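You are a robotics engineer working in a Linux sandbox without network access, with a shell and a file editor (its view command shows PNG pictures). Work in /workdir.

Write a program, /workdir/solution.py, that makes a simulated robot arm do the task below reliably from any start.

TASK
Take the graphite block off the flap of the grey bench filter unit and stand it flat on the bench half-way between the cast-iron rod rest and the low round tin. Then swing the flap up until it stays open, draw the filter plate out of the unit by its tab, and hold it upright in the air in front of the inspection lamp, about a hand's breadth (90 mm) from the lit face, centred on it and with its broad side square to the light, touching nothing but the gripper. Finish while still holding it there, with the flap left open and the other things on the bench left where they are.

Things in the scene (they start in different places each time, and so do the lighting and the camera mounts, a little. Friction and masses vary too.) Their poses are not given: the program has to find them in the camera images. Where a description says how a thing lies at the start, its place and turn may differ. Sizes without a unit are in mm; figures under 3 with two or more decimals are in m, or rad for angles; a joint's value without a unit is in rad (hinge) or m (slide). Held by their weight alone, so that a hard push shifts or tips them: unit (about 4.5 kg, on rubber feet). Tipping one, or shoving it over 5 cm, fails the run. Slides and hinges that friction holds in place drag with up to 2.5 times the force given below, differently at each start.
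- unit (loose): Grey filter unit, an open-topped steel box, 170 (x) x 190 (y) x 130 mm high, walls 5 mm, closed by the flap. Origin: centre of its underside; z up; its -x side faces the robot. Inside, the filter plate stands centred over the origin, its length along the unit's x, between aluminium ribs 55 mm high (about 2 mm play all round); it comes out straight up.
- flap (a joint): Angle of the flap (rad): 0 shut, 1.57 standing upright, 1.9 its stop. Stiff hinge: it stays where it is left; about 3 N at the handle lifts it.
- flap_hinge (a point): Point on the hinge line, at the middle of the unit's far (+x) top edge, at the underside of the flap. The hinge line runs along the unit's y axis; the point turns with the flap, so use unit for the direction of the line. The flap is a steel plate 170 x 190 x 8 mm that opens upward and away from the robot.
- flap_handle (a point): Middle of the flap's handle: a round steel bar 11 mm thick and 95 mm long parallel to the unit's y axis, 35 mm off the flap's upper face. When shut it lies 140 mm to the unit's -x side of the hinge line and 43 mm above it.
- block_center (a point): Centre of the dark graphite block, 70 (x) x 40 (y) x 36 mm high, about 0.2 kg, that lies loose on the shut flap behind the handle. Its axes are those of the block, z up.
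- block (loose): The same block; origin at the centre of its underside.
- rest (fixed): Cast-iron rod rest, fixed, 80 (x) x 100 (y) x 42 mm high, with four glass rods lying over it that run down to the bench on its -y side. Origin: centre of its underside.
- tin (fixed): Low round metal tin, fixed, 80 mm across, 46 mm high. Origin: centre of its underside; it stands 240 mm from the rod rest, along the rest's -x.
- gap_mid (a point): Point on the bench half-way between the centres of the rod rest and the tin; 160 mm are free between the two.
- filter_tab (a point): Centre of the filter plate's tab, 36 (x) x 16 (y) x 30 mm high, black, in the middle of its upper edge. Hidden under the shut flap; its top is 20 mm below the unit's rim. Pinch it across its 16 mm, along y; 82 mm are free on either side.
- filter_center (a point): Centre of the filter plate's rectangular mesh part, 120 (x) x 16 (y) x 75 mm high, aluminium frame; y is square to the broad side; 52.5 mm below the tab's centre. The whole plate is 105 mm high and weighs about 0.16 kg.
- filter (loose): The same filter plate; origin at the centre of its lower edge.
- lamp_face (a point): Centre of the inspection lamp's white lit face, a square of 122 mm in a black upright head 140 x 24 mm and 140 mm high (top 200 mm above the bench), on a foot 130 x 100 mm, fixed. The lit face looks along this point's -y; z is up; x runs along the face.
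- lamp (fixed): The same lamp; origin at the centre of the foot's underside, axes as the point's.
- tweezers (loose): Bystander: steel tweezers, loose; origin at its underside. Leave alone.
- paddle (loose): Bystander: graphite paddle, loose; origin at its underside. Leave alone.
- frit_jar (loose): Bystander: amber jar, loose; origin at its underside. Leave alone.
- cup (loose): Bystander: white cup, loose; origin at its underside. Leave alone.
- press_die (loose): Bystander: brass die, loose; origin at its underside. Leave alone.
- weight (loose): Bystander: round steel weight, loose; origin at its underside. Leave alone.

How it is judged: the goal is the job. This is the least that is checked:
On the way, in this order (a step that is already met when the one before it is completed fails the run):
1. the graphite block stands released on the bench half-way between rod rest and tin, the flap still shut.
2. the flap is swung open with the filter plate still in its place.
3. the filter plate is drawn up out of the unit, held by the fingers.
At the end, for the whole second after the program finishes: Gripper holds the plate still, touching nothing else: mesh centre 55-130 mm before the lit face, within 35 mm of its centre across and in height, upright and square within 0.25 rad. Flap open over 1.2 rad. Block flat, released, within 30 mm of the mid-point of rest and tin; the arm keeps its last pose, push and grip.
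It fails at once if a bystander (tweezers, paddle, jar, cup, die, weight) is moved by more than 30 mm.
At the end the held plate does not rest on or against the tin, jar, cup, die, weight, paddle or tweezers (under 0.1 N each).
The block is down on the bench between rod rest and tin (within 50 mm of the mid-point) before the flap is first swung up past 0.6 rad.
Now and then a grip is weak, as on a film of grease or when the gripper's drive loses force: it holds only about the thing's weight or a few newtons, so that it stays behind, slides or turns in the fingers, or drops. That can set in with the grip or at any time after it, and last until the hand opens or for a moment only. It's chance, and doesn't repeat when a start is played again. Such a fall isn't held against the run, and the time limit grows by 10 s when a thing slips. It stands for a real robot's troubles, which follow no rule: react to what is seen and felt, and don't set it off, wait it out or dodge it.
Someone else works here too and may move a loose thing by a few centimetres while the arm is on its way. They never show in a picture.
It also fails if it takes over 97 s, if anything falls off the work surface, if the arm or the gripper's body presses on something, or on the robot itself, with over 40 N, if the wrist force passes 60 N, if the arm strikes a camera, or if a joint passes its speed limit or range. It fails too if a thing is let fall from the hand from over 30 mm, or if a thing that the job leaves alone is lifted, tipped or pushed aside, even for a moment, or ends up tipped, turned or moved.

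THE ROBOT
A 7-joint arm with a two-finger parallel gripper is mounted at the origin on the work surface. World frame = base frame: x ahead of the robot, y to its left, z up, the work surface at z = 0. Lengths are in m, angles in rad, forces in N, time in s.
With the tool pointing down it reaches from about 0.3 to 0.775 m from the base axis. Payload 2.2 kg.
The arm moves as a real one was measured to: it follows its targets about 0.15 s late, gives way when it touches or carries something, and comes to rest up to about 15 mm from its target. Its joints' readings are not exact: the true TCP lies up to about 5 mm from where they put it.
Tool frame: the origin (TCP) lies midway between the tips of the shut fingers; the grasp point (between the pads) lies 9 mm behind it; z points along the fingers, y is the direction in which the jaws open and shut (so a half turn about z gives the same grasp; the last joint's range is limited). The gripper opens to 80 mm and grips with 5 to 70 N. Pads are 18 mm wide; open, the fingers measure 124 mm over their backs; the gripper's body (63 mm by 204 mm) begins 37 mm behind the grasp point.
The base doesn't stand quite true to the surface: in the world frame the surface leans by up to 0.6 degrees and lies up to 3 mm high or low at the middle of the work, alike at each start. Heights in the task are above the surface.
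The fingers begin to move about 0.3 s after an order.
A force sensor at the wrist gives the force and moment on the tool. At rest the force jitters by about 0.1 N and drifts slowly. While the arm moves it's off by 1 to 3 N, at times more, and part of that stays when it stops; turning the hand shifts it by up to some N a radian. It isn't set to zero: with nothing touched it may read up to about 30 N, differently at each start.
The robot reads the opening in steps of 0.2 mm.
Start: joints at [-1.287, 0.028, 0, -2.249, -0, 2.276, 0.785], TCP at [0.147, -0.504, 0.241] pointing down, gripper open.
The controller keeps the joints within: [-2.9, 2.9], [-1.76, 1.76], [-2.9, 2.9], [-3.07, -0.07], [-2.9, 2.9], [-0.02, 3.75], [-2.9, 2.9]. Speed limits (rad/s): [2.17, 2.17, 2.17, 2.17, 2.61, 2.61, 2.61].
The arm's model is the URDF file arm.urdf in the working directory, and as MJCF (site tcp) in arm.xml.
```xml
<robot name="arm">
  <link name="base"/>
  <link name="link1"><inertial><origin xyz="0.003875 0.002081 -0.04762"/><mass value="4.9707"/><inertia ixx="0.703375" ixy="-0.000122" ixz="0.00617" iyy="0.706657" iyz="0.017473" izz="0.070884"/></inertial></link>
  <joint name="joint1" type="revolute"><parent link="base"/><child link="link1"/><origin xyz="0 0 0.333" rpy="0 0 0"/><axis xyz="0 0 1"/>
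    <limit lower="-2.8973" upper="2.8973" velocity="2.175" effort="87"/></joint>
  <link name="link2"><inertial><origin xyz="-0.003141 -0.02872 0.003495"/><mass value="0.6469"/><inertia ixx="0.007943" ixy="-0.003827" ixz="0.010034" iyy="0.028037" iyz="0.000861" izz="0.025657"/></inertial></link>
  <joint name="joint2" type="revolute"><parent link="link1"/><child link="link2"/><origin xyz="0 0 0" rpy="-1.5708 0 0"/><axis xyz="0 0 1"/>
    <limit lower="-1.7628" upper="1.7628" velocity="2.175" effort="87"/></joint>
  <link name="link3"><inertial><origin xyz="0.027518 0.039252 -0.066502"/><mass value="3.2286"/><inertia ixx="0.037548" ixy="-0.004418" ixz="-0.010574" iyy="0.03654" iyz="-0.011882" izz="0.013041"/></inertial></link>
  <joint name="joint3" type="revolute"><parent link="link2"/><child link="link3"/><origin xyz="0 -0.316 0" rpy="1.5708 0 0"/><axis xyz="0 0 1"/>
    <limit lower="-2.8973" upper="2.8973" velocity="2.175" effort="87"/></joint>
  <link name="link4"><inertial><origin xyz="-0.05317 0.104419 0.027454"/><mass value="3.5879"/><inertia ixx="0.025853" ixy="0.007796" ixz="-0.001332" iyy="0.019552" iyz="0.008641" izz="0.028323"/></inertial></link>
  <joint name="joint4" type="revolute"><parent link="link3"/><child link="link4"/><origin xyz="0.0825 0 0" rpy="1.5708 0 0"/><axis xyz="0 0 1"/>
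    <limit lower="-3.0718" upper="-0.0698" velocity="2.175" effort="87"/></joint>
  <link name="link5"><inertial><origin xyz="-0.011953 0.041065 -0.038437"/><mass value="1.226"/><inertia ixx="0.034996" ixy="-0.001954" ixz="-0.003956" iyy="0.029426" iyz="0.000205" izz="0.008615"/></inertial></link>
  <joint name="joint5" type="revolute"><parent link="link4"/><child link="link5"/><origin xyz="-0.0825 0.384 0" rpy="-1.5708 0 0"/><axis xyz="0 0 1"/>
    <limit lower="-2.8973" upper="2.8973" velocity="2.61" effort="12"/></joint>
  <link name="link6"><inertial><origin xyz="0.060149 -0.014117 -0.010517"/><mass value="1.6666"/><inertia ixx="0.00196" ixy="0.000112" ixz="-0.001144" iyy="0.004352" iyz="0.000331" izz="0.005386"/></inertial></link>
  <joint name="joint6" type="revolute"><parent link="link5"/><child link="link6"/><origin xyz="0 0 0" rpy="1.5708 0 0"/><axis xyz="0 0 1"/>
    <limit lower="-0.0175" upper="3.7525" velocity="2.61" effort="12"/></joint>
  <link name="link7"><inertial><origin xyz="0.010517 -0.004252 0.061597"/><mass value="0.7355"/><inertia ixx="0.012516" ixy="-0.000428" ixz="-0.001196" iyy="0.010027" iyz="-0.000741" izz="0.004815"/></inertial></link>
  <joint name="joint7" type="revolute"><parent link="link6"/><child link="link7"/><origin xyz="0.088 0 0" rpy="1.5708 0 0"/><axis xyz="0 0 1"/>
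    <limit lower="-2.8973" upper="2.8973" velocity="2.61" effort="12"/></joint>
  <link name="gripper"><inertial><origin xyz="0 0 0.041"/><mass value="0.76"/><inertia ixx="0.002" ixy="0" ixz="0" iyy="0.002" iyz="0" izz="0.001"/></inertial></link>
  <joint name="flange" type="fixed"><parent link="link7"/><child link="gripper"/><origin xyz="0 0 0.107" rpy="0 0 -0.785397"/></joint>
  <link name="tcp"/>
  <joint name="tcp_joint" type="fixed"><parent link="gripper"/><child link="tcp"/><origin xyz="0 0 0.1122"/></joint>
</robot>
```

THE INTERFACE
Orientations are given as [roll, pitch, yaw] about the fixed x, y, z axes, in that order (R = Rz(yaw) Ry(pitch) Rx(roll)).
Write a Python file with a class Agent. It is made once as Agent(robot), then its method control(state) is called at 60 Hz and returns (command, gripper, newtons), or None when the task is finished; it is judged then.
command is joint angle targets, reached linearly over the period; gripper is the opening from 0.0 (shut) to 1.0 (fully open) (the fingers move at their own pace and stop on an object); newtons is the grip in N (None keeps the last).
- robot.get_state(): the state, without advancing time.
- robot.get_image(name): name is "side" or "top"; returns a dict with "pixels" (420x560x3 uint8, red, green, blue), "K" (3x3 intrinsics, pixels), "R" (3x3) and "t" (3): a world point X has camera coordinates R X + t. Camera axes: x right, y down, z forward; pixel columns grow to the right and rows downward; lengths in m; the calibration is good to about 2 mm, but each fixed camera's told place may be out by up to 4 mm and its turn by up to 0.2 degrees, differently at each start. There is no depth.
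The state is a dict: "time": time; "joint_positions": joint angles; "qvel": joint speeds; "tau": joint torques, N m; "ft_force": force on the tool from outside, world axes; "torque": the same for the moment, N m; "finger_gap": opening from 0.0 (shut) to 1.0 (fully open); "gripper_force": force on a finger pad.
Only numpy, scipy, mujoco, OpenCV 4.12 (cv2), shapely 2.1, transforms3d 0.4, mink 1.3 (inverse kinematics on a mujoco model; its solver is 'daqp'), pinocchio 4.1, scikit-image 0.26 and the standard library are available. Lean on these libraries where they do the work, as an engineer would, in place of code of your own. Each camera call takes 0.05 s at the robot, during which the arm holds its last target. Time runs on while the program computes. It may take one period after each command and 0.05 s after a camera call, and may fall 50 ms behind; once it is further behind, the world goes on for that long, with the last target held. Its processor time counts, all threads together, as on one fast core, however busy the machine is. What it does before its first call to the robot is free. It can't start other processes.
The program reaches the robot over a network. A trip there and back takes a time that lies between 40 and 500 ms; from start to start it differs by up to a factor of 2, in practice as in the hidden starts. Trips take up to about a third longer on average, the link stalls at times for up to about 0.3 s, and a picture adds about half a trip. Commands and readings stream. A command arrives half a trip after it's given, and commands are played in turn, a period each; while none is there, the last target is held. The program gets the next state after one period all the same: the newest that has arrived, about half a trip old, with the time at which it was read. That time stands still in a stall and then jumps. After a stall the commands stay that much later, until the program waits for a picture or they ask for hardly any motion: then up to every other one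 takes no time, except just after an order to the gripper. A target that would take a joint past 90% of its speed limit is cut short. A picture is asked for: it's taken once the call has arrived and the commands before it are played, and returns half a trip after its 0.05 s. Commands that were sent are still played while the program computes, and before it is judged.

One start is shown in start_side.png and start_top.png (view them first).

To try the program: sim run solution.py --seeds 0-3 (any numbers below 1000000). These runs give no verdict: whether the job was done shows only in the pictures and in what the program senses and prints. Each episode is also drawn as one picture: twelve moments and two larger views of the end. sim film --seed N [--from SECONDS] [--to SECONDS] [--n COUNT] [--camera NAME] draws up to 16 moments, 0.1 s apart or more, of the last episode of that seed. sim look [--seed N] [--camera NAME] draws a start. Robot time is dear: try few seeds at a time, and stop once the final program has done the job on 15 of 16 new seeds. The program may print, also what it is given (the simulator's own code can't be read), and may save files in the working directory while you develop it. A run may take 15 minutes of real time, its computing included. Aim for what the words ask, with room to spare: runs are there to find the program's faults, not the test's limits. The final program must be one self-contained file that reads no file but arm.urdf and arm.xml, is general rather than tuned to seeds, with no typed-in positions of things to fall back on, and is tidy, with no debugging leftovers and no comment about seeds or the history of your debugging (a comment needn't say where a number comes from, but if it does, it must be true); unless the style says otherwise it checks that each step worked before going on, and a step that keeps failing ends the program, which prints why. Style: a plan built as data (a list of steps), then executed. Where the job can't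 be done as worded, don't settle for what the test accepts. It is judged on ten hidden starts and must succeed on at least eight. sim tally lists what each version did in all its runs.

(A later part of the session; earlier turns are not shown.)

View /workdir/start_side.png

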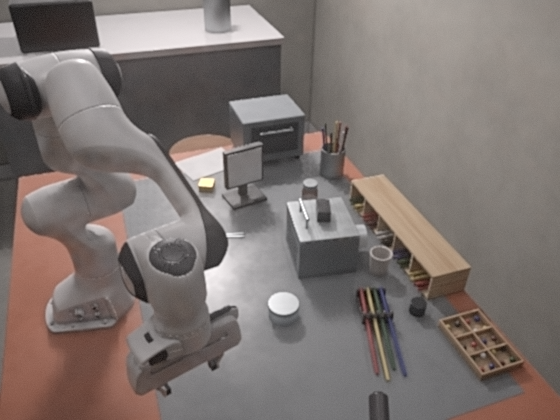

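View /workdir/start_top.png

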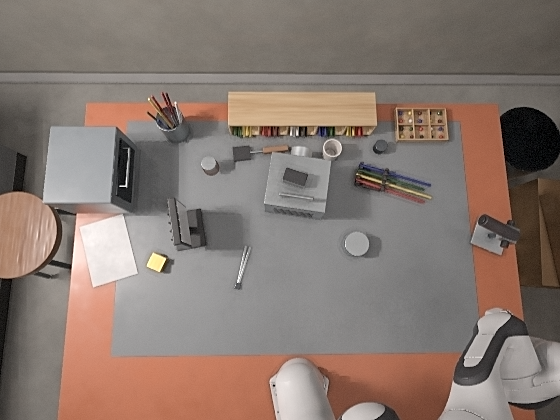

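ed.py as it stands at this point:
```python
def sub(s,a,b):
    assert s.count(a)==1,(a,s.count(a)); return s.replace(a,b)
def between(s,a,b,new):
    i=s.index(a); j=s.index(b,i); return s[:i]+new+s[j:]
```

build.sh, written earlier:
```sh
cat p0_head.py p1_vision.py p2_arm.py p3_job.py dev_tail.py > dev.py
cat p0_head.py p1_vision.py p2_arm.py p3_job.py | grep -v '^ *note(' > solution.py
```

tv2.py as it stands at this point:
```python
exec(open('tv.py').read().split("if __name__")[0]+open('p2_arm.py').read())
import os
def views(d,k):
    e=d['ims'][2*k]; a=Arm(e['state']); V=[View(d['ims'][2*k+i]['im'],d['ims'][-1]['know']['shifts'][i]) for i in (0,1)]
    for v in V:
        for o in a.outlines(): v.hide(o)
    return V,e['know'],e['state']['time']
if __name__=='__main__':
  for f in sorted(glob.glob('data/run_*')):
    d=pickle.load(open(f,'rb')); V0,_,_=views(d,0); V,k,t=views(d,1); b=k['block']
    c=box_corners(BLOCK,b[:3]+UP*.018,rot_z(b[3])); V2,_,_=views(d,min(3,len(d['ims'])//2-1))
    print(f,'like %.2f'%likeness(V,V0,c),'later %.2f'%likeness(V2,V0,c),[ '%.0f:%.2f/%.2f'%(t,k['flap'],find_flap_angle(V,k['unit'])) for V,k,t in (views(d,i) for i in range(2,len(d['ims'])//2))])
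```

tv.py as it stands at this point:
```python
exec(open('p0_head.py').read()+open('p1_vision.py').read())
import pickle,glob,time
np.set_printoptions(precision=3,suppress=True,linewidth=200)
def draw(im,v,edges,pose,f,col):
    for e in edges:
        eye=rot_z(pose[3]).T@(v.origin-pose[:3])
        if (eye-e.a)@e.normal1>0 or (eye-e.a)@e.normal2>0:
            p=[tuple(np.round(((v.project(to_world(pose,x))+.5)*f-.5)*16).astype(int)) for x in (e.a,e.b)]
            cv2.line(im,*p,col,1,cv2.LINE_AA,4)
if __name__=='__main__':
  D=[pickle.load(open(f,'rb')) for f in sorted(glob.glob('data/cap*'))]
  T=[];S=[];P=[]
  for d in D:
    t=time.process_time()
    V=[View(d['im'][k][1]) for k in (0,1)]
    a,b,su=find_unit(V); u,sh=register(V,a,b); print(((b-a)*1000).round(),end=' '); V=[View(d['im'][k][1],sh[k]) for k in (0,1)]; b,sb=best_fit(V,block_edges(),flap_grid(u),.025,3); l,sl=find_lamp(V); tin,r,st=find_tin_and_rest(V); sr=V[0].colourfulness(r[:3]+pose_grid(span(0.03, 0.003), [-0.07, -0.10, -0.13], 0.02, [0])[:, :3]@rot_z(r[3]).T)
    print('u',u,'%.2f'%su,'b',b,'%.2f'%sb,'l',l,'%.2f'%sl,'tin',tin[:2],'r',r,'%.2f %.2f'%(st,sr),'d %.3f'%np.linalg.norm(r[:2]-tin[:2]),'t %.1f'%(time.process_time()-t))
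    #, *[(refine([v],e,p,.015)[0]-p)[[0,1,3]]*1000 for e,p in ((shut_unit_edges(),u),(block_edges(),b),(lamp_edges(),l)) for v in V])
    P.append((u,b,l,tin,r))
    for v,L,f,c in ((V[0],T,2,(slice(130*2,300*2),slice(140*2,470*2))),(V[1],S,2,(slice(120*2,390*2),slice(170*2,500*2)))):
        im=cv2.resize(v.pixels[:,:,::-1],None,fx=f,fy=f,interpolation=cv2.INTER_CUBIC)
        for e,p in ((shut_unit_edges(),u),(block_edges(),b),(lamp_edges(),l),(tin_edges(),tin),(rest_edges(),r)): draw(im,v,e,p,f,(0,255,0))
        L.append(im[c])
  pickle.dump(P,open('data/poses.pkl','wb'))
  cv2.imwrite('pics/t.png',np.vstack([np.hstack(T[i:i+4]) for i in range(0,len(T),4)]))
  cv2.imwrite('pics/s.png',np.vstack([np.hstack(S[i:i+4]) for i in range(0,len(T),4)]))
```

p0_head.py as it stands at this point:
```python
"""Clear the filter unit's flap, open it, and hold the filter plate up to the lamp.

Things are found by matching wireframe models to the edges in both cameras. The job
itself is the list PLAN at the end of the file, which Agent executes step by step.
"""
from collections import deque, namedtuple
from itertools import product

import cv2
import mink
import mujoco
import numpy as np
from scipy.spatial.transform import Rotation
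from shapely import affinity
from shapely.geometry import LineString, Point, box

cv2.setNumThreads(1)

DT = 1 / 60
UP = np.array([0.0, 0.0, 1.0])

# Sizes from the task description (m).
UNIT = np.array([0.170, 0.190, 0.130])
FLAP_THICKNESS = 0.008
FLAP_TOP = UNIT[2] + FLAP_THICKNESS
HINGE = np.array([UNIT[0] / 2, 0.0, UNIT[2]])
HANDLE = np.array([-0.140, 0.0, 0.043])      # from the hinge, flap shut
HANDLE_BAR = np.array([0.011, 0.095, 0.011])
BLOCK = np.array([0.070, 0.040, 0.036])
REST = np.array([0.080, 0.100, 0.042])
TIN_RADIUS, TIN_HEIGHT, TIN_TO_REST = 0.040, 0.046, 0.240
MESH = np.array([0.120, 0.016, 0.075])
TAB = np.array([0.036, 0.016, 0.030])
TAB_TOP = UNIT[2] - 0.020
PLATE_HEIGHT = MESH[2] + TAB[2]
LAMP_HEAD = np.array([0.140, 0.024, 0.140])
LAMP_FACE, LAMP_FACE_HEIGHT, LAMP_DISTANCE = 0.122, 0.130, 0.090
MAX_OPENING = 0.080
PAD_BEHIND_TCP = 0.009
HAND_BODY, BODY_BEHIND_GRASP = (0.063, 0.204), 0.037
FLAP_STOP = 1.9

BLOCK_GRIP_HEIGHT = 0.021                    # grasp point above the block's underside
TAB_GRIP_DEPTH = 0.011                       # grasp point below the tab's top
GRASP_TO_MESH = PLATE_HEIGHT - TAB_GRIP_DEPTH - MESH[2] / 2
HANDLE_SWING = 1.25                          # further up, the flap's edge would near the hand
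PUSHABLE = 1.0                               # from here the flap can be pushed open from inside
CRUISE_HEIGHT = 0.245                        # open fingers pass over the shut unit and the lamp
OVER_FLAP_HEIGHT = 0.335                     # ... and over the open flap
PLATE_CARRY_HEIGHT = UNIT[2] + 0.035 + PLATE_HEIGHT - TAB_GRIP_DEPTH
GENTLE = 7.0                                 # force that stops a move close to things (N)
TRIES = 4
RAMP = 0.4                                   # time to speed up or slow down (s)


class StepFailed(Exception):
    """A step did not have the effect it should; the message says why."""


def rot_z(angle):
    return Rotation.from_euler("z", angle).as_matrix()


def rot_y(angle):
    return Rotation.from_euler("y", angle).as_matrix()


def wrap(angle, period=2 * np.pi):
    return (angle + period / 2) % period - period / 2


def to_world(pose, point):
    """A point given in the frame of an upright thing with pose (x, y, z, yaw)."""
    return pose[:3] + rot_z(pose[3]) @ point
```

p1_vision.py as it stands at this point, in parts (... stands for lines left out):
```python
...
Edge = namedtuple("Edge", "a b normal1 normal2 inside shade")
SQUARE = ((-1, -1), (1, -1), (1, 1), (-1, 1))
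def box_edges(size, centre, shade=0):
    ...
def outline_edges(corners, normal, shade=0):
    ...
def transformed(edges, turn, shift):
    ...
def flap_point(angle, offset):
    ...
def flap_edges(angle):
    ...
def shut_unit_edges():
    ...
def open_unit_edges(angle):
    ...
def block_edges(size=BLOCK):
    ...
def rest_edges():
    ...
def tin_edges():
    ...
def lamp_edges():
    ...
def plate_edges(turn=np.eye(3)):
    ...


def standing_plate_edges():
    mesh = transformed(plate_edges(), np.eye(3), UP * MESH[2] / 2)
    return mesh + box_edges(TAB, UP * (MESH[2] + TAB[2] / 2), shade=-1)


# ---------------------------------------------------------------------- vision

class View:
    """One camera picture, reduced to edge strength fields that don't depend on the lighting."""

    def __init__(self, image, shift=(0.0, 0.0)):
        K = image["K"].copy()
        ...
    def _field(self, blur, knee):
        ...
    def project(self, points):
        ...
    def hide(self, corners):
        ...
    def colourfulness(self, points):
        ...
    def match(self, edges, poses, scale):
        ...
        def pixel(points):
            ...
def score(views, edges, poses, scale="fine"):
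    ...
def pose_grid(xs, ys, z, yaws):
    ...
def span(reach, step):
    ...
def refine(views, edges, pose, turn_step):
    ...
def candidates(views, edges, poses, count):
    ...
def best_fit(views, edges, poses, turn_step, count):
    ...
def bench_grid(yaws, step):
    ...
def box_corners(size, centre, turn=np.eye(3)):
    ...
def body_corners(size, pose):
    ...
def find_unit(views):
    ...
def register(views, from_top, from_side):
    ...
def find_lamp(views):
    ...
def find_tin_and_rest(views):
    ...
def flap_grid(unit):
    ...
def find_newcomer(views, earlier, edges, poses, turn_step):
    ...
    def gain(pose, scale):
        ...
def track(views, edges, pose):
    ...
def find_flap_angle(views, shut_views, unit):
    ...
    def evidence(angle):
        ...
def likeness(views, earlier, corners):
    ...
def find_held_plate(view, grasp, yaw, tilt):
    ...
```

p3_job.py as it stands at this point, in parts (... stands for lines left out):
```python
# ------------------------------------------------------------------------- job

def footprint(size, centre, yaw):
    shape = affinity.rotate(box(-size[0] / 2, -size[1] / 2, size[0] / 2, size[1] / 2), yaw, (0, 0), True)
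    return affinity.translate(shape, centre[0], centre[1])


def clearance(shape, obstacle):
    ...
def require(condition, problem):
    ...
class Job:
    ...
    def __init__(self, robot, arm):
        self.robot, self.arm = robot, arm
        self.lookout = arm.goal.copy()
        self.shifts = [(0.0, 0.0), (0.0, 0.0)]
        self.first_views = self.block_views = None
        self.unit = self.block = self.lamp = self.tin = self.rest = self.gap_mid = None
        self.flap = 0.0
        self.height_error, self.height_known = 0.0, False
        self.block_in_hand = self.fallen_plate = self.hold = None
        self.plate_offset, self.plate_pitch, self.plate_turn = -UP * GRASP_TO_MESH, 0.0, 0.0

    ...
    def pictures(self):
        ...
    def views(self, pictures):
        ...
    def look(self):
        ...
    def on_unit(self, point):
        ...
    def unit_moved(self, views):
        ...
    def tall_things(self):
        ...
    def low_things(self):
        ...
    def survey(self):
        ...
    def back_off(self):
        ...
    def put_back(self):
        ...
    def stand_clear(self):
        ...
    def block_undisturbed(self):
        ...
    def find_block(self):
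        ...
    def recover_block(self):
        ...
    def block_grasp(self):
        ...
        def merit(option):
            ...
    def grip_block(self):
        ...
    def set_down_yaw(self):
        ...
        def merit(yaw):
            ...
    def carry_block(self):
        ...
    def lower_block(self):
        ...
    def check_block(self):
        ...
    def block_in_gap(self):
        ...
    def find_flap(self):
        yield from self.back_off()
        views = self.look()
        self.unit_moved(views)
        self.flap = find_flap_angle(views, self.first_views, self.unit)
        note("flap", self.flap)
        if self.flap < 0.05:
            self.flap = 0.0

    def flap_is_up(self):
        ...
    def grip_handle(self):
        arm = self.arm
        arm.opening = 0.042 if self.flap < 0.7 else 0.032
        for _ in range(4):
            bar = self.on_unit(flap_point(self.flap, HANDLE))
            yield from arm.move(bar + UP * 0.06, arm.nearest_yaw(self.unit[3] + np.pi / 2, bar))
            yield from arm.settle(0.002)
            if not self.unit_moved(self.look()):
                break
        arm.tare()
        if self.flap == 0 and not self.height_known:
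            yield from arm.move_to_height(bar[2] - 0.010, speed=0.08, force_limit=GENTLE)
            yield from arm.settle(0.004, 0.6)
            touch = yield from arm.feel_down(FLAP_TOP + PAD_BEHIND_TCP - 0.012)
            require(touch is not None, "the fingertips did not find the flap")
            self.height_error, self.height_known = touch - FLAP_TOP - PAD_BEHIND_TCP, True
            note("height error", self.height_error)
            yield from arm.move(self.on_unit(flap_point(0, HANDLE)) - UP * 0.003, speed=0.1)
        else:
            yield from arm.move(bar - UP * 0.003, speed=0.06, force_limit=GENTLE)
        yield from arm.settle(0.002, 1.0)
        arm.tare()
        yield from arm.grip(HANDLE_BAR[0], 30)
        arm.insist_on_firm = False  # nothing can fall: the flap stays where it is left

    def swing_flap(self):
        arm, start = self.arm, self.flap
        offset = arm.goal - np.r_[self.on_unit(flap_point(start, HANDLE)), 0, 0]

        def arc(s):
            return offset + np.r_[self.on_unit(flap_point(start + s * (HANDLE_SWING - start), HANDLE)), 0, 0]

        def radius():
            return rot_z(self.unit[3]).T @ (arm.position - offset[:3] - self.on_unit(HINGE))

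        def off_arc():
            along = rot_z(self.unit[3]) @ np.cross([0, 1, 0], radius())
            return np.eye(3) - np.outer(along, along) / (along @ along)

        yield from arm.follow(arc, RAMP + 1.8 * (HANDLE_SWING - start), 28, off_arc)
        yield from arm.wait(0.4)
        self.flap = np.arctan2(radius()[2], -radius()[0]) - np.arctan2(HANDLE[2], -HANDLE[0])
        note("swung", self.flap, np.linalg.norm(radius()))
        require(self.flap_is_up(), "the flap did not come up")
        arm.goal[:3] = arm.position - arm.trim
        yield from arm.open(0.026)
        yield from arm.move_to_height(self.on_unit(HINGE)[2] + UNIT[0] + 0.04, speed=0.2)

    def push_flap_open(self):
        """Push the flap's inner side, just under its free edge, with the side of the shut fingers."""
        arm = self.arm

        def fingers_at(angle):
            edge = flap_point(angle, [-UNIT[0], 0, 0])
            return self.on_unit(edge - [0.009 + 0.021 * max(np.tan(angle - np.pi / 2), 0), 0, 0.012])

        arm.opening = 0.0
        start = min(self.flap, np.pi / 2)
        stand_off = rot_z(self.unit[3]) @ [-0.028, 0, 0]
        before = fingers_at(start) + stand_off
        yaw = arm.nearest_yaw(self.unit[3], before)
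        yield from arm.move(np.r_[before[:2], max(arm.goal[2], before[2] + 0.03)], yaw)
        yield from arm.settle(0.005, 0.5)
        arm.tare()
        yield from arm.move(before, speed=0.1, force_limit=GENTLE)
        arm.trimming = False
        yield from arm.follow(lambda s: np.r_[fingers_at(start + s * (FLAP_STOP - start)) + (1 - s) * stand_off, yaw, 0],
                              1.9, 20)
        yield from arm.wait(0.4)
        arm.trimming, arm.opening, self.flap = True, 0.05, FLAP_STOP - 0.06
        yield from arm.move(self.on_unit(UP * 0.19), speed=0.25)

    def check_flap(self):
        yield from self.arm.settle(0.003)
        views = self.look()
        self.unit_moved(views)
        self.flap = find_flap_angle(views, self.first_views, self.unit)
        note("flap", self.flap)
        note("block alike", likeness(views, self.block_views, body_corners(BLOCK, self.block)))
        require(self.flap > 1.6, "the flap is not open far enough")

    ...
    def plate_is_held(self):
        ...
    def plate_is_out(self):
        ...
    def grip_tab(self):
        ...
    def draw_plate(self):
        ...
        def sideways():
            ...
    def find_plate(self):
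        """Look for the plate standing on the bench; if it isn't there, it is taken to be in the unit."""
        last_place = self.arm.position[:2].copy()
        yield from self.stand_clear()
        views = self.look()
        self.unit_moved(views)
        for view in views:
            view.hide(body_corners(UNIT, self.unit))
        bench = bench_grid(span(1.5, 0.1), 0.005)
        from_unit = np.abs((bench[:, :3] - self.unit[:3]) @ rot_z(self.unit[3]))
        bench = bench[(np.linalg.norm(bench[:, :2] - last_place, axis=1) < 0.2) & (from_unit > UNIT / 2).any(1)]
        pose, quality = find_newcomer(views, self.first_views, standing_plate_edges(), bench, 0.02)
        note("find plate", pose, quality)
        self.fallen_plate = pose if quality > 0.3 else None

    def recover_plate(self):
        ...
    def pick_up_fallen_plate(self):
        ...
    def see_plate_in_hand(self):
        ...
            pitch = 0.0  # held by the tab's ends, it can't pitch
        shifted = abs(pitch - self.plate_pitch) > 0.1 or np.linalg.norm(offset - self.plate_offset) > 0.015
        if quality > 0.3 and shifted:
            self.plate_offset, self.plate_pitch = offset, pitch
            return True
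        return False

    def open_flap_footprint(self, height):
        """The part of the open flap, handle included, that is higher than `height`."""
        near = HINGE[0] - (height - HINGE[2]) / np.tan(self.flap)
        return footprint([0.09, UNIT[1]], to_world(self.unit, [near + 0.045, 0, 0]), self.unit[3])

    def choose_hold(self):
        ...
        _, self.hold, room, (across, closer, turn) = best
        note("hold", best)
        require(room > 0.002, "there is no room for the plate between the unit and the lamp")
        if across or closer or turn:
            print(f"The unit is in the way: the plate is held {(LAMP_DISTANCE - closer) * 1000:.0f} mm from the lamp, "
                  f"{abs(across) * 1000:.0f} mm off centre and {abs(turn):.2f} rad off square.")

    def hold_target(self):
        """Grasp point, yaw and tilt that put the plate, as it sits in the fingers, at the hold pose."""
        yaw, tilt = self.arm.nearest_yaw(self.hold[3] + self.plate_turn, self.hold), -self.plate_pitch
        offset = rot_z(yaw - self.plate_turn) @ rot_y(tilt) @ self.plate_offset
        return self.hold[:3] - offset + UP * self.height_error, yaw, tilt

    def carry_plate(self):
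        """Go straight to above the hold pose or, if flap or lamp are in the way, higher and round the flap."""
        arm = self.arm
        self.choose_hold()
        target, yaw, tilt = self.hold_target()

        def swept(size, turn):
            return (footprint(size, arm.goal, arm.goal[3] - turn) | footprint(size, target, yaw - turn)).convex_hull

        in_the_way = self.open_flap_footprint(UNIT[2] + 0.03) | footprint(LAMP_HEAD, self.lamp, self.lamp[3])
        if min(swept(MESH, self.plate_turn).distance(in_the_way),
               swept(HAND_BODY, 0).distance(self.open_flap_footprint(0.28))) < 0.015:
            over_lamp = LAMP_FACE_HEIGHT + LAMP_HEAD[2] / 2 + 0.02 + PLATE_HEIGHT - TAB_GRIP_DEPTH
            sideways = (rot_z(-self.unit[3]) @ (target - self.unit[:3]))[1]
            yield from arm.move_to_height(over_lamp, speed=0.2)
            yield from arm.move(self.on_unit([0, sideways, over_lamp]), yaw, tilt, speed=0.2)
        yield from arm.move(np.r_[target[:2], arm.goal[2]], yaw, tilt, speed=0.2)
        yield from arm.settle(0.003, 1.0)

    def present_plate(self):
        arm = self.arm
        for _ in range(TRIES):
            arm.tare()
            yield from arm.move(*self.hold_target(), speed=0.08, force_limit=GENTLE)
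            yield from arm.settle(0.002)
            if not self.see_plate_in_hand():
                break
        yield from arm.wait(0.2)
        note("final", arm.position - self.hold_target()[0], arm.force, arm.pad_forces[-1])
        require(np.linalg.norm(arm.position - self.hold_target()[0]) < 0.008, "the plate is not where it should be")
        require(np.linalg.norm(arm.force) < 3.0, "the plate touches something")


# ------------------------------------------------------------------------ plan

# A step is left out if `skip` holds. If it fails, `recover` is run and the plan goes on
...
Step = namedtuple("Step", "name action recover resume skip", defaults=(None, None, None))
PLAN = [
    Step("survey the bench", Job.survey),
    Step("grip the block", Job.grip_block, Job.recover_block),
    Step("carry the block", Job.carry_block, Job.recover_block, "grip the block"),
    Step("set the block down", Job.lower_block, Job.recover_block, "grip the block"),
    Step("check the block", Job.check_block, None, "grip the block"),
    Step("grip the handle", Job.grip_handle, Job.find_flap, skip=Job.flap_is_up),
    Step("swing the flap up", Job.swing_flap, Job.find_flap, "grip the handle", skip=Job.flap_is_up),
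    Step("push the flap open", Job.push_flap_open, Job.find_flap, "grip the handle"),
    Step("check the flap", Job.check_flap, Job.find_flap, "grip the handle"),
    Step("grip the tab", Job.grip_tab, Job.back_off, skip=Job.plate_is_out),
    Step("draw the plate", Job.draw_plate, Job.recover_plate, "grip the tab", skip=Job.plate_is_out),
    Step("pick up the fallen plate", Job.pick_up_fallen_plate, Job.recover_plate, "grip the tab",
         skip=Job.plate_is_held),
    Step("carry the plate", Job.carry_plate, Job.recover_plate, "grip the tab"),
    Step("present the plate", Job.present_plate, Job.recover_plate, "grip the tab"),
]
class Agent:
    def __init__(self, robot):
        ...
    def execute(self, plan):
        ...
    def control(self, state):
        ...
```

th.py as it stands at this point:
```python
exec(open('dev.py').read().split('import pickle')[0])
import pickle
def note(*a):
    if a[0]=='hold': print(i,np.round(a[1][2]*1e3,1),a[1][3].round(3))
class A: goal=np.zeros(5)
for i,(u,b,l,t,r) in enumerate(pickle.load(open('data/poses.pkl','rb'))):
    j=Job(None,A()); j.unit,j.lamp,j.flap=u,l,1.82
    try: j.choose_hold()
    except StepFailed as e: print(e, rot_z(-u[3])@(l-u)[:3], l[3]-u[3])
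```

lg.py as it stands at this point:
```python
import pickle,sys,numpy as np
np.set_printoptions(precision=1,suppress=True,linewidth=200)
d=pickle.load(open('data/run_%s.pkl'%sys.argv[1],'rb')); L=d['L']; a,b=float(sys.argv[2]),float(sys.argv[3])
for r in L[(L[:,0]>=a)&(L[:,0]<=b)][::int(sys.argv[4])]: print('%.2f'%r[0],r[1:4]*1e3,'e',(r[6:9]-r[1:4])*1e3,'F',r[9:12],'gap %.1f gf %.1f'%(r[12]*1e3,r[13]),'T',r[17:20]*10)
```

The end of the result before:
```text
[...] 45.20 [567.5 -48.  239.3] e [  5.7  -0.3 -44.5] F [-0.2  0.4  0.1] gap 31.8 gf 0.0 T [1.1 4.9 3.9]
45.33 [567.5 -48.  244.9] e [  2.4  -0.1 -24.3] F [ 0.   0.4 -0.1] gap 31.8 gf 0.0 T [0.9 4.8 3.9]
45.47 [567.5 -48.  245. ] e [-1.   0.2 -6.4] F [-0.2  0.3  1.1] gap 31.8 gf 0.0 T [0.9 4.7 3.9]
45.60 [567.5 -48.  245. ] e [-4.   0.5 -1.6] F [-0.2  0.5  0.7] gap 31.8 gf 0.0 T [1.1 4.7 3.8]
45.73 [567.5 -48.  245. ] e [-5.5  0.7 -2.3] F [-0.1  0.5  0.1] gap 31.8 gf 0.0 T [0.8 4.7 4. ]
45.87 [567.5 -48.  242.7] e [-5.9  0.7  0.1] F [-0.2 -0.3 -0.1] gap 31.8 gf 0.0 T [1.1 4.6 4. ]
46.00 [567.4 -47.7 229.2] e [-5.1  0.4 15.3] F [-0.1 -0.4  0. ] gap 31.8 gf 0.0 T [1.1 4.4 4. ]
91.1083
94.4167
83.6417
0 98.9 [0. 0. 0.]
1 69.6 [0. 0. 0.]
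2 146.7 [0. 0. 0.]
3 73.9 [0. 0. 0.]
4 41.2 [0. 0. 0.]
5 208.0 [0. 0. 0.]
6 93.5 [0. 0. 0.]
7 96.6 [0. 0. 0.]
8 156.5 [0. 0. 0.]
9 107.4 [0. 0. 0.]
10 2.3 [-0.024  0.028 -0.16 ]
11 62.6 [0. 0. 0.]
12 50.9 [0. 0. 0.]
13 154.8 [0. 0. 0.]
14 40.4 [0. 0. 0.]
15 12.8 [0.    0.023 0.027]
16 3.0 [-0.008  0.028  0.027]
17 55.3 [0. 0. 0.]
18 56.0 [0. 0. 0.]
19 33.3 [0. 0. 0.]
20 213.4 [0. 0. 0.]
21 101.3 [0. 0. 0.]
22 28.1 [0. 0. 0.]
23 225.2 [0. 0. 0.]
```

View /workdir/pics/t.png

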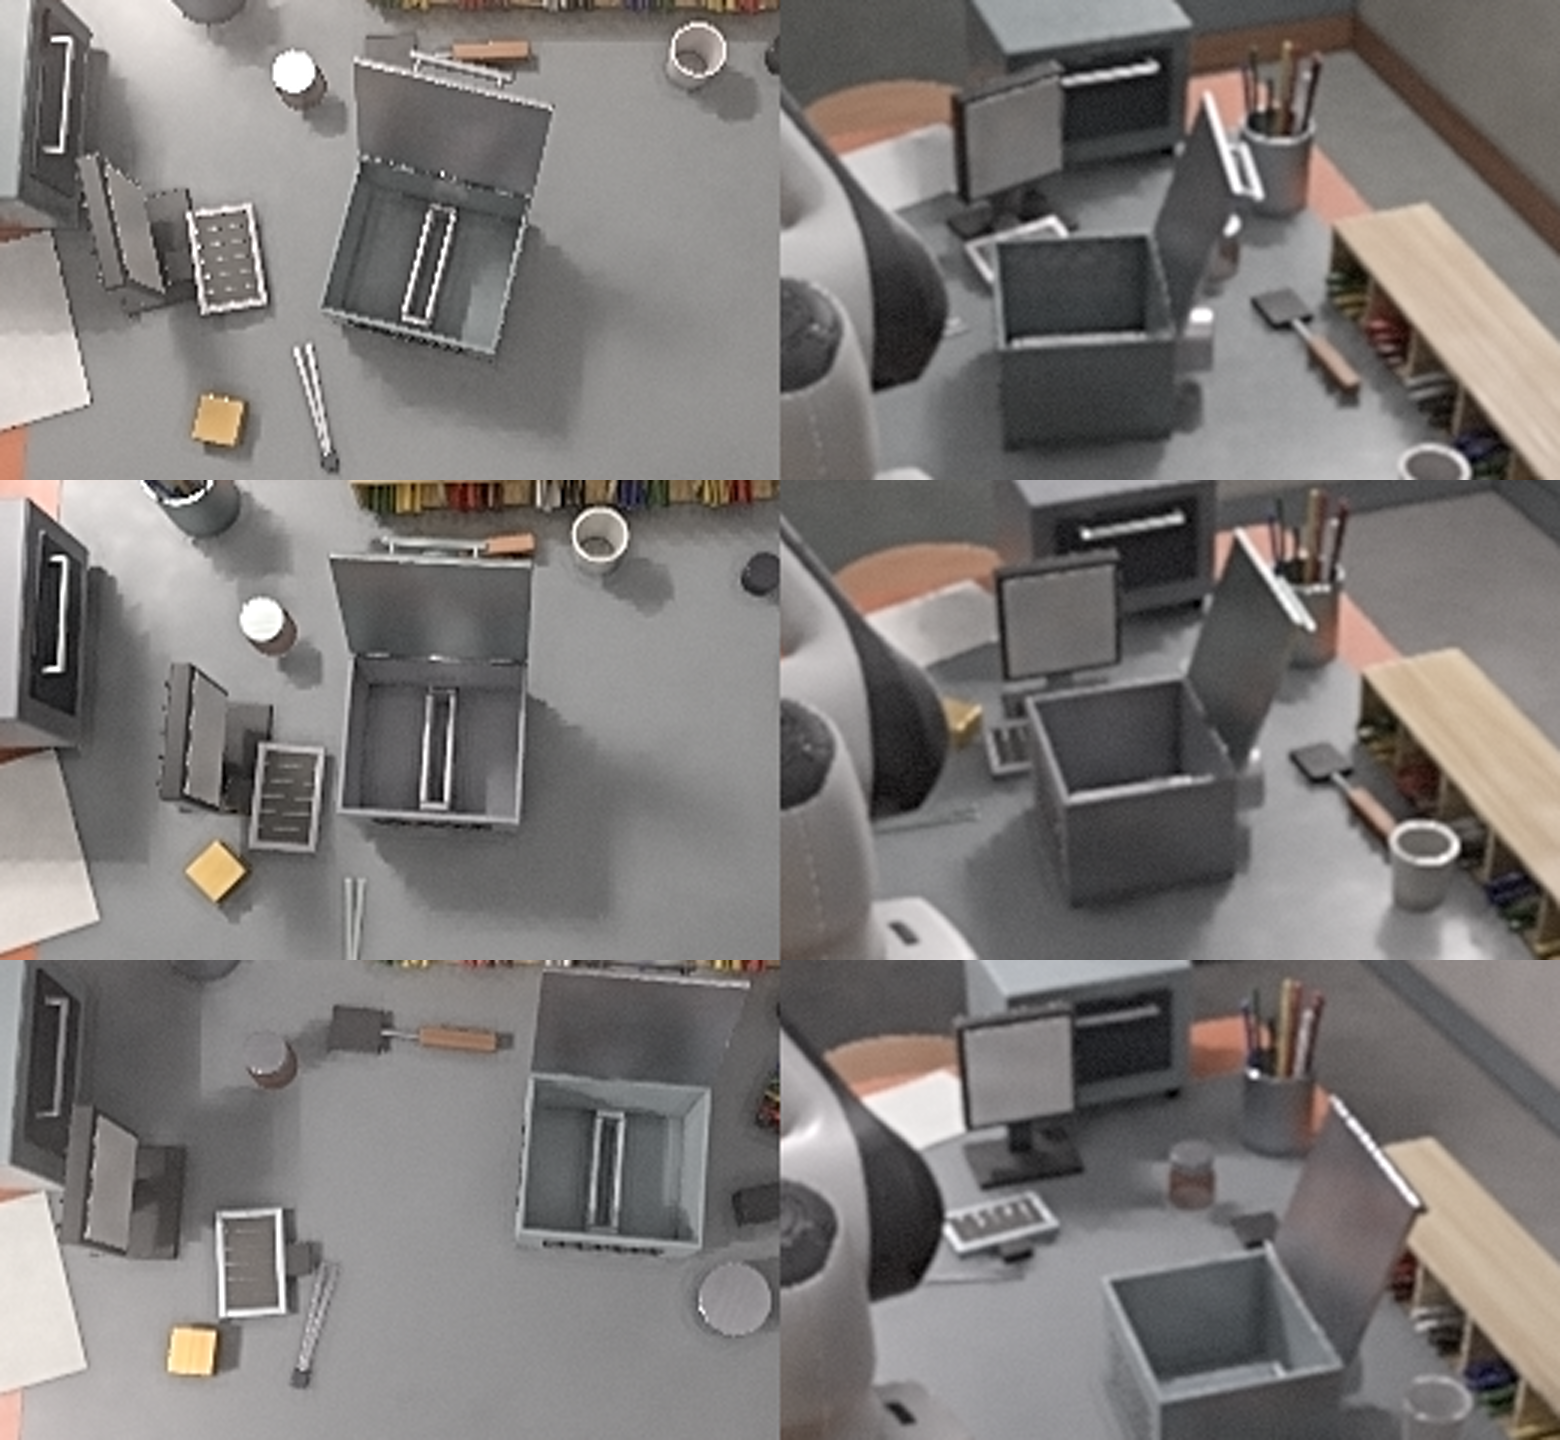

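```bash
cd /workdir; python - <<'E'
import pickle,glob,numpy as np
for f in sorted(glob.glob('data/run_*'))[9:]:
    d=pickle.load(open(f,'rb')); L=d['L']; N=[(float(n.split()[0]),n.split('STEP ')[1]) for n in d['notes'] if 'STEP' in n]; o={}
    for (t,n),(t2,_) in zip(N,N[1:]+[(999,'')]):
        m=(L[:,0]>t+.1)&(L[:,0]<t2)
        if m.any(): k=n.split()[0]+n.split()[-1][:3]; o[k]=max(o.get(k,0),int(np.linalg.norm(L[m,9:12],axis=1).max()))
    print(' '.join('%s %d'%x for x in o.items()))
E
python - <<'E'
from ed import *
s=open('p0_head.py').read()
s=sub(s,"from scipy.spatial","from scipy.optimize import minimize\nfrom scipy.spatial")
s=sub(s,"PUSHABLE = ","FLAP_WIDE, FLAP_UPRIGHT = 1.84, 1.61          # the two angles at which the flap may be left\nPUSHABLE = ")
s=sub(s,"TRIES = 4\n","""ROOM = 0.013                                 # wanted round the plate and the hand at the lamp
LEEWAY = np.array([0.024, 0.028, 0.02, 0.16])  # to get it: sideways, in distance, in height, in yaw
TRIES = 4
""")
open('p0_head.py','w').write(s)
s=open('p1_vision.py').read()
s=sub(s,'''# ---------------------------------------------------------------------- vision''','''def lying_plate_edges():
    on_its_face = Rotation.from_euler("x", np.pi / 2).as_matrix()
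    return transformed(plate_edges(), on_its_face, UP * MESH[1] / 2)


# ---------------------------------------------------------------------- vision''')
open('p1_vision.py','w').write(s)
s=open('p3_job.py').read()
s=sub(s,'''        note("find plate", pose, quality)
''','''        _, lying = find_newcomer(views, self.first_views, lying_plate_edges(), bench, 0.02)
        note("find plate", pose, quality, lying)
        require(lying < max(quality, 0.3), "the plate has fallen flat, where its tab can't be pinched")
''')
s=between(s,"    def open_flap_footprint","    def hold_target",'''    def flap_footprint(self, angle, height):
        """The part of the open flap that is higher than `height`, with its handle."""
        lowest = min((height - HINGE[2]) / np.sin(angle), UNIT[0])
        xs = [flap_point(angle, [-up, 0, out])[0] for up, out in product((lowest, UNIT[0]), (0, FLAP_THICKNESS))]
        plate = footprint([np.ptp(xs), UNIT[1]], to_world(self.unit, [np.mean(xs), 0, 0]), self.unit[3])
        posts = to_world(self.unit, flap_point(angle, HANDLE * [1, 1, 0.6]))
        return plate | footprint([0.046, HANDLE_BAR[1]], posts, self.unit[3])

    def best_hold(self, flap_angle):
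        """The pose nearest to the asked one that keeps the plate off the unit and the hand off the flap."""
        walls = footprint(UNIT, self.unit, self.unit[3])

        def pose_and_rooms(shares):
            across, closer, higher, turn = shares * LEEWAY
            centre = to_world(self.lamp, [across, closer - LAMP_DISTANCE, LAMP_FACE_HEIGHT + higher])
            yaw = self.lamp[3] + turn
            flap = self.flap_footprint(flap_angle, centre[2] + GRASP_TO_MESH + BODY_BEHIND_GRASP)
            return np.r_[centre, yaw], np.array([clearance(footprint(MESH, centre, yaw), walls),
                                                 clearance(footprint(HAND_BODY, centre, yaw + self.plate_turn), flap)])

        def cost(shares):
            lack = np.maximum(ROOM - pose_and_rooms(shares)[1], 0) / ROOM
            return shares @ shares + 12 * lack @ lack

        shares = np.zeros(4)
        if cost(shares) > 0:
            fits = [minimize(cost, [side, 0.5, 0, 0], method="SLSQP", bounds=[(-1, 1)] * 4, tol=1e-3)
                    for side in (-0.8, 0.0, 0.8)]
            shares = min(fits, key=lambda fit: fit.fun).x
        pose, rooms = pose_and_rooms(shares)
        return Hold(pose, shares * LEEWAY, rooms.min(), cost(shares))

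''')
s=sub(s,'''def footprint(''','''Hold = namedtuple("Hold", "pose deviation room cost")


def footprint(''')
s=sub(s,'''        self.choose_hold()
''','''        self.hold = self.best_hold(self.flap)
        note("hold", self.hold)
        require(self.hold.room > 0.003, "there is no room for plate and hand between the unit and the lamp")
''')
s=sub(s,'''        yaw, tilt = self.arm.nearest_yaw(self.hold[3] + self.plate_turn, self.hold), -self.plate_pitch
''','''        pose = self.hold.pose
        yaw, tilt = self.arm.nearest_yaw(pose[3] + self.plate_turn, pose), -self.plate_pitch
''')
s=sub(s,"return self.hold[:3] - offset","return pose[:3] - offset")
s=sub(s,"self.open_flap_footprint(UNIT[2] + 0.03)","self.flap_footprint(self.flap, UNIT[2] + 0.03)")
s=sub(s,"self.open_flap_footprint(0.28)","self.flap_footprint(self.flap, 0.28)")
s=sub(s,'''"the plate touches something")
''','''"the plate touches something")
        if self.hold.deviation.any():
            across, closer, higher, turn = self.hold.deviation
            print(f"The unit is in the way, so the plate is {(LAMP_DISTANCE - closer) * 1000:.0f} mm from the lamp, "
                  f"{np.hypot(across, higher) * 1000:.0f} mm off centre and {abs(turn):.2f} rad off square.")
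''')
s=sub(s,'''        arm.opening = 0.0
        start = min(self.flap, np.pi / 2)
''','''        # Upright is for when the hand will have to hold the plate behind the flap.
        upright_is_better = self.best_hold(FLAP_UPRIGHT).cost < self.best_hold(FLAP_WIDE).cost - 0.2
        self.flap_wanted = FLAP_UPRIGHT if upright_is_better else FLAP_WIDE
        start, end = min(self.flap, np.pi / 2), self.flap_wanted + 0.06  # the arm stops short under load
        arm.opening = 0.0
''')
s=between(s,"        yield from arm.follow(lambda s: np.r_[fingers_at","        yield from arm.wait(0.4)\n        arm.trimming, arm",'''        yield from arm.follow(lambda s: np.r_[fingers_at(start + s * (end - start)) + (1 - s) * stand_off, yaw, 0],
                              1.9, force_limit=14)
''')
s=sub(s,"True, 0.05, FLAP_STOP - 0.06","True, 0.05, self.flap_wanted")
s=sub(s,"require(self.flap > 1.6,","require(self.flap > self.flap_wanted - 0.1,")
s=sub(s,"        self.flap = 0.0\n        self.height_error,","        self.flap, self.flap_wanted = 0.0, FLAP_WIDE\n        self.height_error,")
s=sub(s,"self.flap_wanted - 0.1,","min(self.flap_wanted - 0.09, 1.7),")
open('p3_job.py','w').write(s)
E
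sh build.sh; cat > th.py <<'E'
exec(open('dev.py').read().split('import pickle')[0])
import pickle,time,glob
np.set_printoptions(precision=3,suppress=True)
class A: goal=np.zeros(5)
P=[(u,l) for u,b,l,t,r in pickle.load(open('data/poses.pkl','rb'))]+[(np.array([.536,.126,0,.137]),np.array([.599,.315,0,-.122])),(np.array([.545,.123,0,-.206]),np.array([.521,.337,0,.158]))]
for i,(u,l) in enumerate(P):
    j=Job(None,A()); j.unit,j.lamp=u,l; t=time.time(); h=[j.best_hold(a) for a in (FLAP_WIDE,FLAP_UPRIGHT)]
    if h[0].cost: print(i,u,'%.2fs'%(time.time()-t),*[(x.deviation,'%.1f %.2f'%(x.room*1e3,x.cost)) for x in h])
exec(open('p2_arm.py').read()); exec('def views'+open('tv2.py').read().split('def views')[1].split('if __name__')[0])
def note(*a): print(a)
for id in ['7466516001','7466514866','7466514851','7265087690','7115944287','7115882667','7115920795']:
    d=pickle.load(open('data/run_%s.pkl'%id,'rb')); V0,_,_=views(d,0); V,k,t=views(d,len(d['ims'])//2-1)
    for v in V: v.hide(body_corners(UNIT,k['unit']))
    b=bench_grid(span(1.5,.1),.005); fu=np.abs((b[:,:3]-k['unit'][:3])@rot_z(k['unit'][3])); b=b[(np.linalg.norm(b[:,:2]-k['hold'][:2],axis=1)<.2)&(fu>UNIT/2).any(1)]
    t=time.time();print(id,find_newcomer(V,V0,standing_plate_edges(),b,.02),find_newcomer(V,V0,lying_plate_edges(),b,.02),time.time()-t)
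E
python th.py
```

```text
gripblo 3 carryblo 4 setdow 7 checkblo 4 griphan 15 swingup 7 pushope 4 checkfla 2 griptab 1 drawpla 5 carrypla 2
gripblo 3 carryblo 3
gripblo 2 carryblo 4 setdow 5 checkblo 3 griphan 16 swingup 7 pushope 3 checkfla 1 griptab 1 drawpla 5 carrypla 2
gripblo 4 carryblo 3 setdow 9 checkblo 4 griphan 20 swingup 12 pushope 3 checkfla 1 griptab 4 drawpla 4 carrypla 3
gripblo 2 carryblo 3 setdow 6 checkblo 4 griphan 17 swingup 8 pushope 6 checkfla 1 griptab 1 drawpla 5 carrypla 2 presentpla 0
gripblo 3 carryblo 3 setdow 4 checkblo 4 griphan 17 swingup 7 pushope 5 checkfla 1 griptab 2 drawpla 6 carrypla 2 presentpla 1
gripblo 2 carryblo 3 setdow 5 checkblo 5 griphan 16 swingup 7 pushope 5 checkfla 1 griptab 2 drawpla 5 carrypla 2 presentpla 0
gripblo 3 carryblo 3 setdow 6 checkblo 5 griphan 17 swingup 7 pushope 5 checkfla 2 griptab 1 drawpla 6 carrypla 5 presentpla 3
gripblo 3 carryblo 3 setdow 4 checkblo 6 griphan 16 swingup 7 pushope 4 checkfla 1 griptab 1 drawpla 5 carrypla 2 presentpla 1
gripblo 4 carryblo 3 setdow 5 checkblo 5 griphan 18 swingup 8 pushope 4 checkfla 2 griptab 1 drawpla 3 carrypla 1 presentpla 3
gripblo 2 carryblo 3 setdow 7 checkblo 5 griphan 18 swingup 8 pushope 5 checkfla 1 griptab 1 drawpla 5 carrypla 2 presentpla 1
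gripblo 3 carryblo 3 setdow 5 checkblo 4 griphan 17 swingup 7 pushope 7 checkfla 1 griptab 3 drawpla 4 carrypla 2 presentpla 1
gripblo 2 carryblo 2 setdow 7 checkblo 4 griphan 17 swingup 8 pushope 4 checkfla 1 griptab 3 drawpla 3 carrypla 2 presentpla 3 pickpla 3
gripblo 2 carryblo 2 setdow 7 checkblo 4 griphan 17 swingup 8 pushope 6 checkfla 1 griptab 3 drawpla 6 carrypla 3 presentpla 3 pickpla 3
gripblo 4 carryblo 3 setdow 7 checkblo 4 griphan 9 swingup 9 pushope 6 checkfla 1 griptab 1 drawpla 5 carrypla 2 presentpla 3 pickpla 3
10 [ 0.464  0.115  0.    -0.085] 0.05s (array([-0.024,  0.028,  0.02 , -0.16 ]), '9.9 4.70') (array([ 0.024,  0.028, -0.   ,  0.16 ]), '-2.9 21.00')
15 [0.594 0.102 0.    0.16 ] 0.13s (array([-0.001,  0.022, -0.   ,  0.042]), '12.6 0.71') (array([-0.001,  0.022,  0.   ,  0.043]), '12.6 0.71')
16 [0.538 0.006 0.    0.233] 0.10s (array([ 0.024,  0.01 , -0.   ,  0.16 ]), '11.9 2.22') (array([ 0.001, -0.001,  0.   ,  0.006]), '13.3 0.00')
24 [0.536 0.126 0.    0.137] 0.12s (array([-0.002,  0.028, -0.   ,  0.027]), '12.2 1.08') (array([-0.022,  0.028,  0.001,  0.02 ]), '12.5 1.93')
25 [ 0.545  0.123  0.    -0.206] 0.10s (array([ 0.   ,  0.013, -0.   , -0.024]), '12.8 0.25') (array([ 0.   ,  0.013, -0.   , -0.024]), '12.8 0.25')
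7466516001 (array([0.51 , 0.361, 0.   , 0.202]), np.float64(0.3635708551575439)) (array([0.511, 0.383, 0.   , 0.194]), np.float64(0.6101028903170377)) 1.0581159591674805
7466514866 (array([ 0.468,  0.27 ,  0.   , -0.114]), np.float64(0.35860194921772537)) (array([ 0.477,  0.31 ,  0.   , -0.1  ]), np.float64(0.5601047202814902)) 1.0566205978393555
7466514851 (array([0.45 , 0.311, 0.   , 0.09 ]), np.float64(0.329362528563878)) (array([0.459, 0.352, 0.   , 0.08 ]), np.float64(0.5368622071964023)) 1.164060115814209
7265087690 (array([0.542, 0.324, 0.   , 0.2  ]), np.float64(0.30731326366580275)) (array([ 0.534,  0.365,  0.   , -1.33 ]), np.float64(0.21188704460184032)) 0.9992930889129639
7115944287 (array([ 0.446,  0.317,  0.   , -0.486]), np.float64(0.41404352114813225)) (array([ 0.444,  0.347,  0.   , -0.44 ]), np.float64(0.2304336268704819)) 1.1457982063293457
7115882667 (array([ 0.493,  0.368,  0.   , -0.244]), np.float64(0.2784687550045353)) (array([ 0.468,  0.324,  0.   , -0.274]), np.float64(0.4975955824284921)) 1.0344433784484863
7115920795 (array([ 0.43 ,  0.239,  0.   , -0.194]), np.float64(0.45739429778435264)) (array([ 0.436,  0.278,  0.   , -0.19 ]), np.float64(0.5596459869710319)) 1.331183671951294
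```

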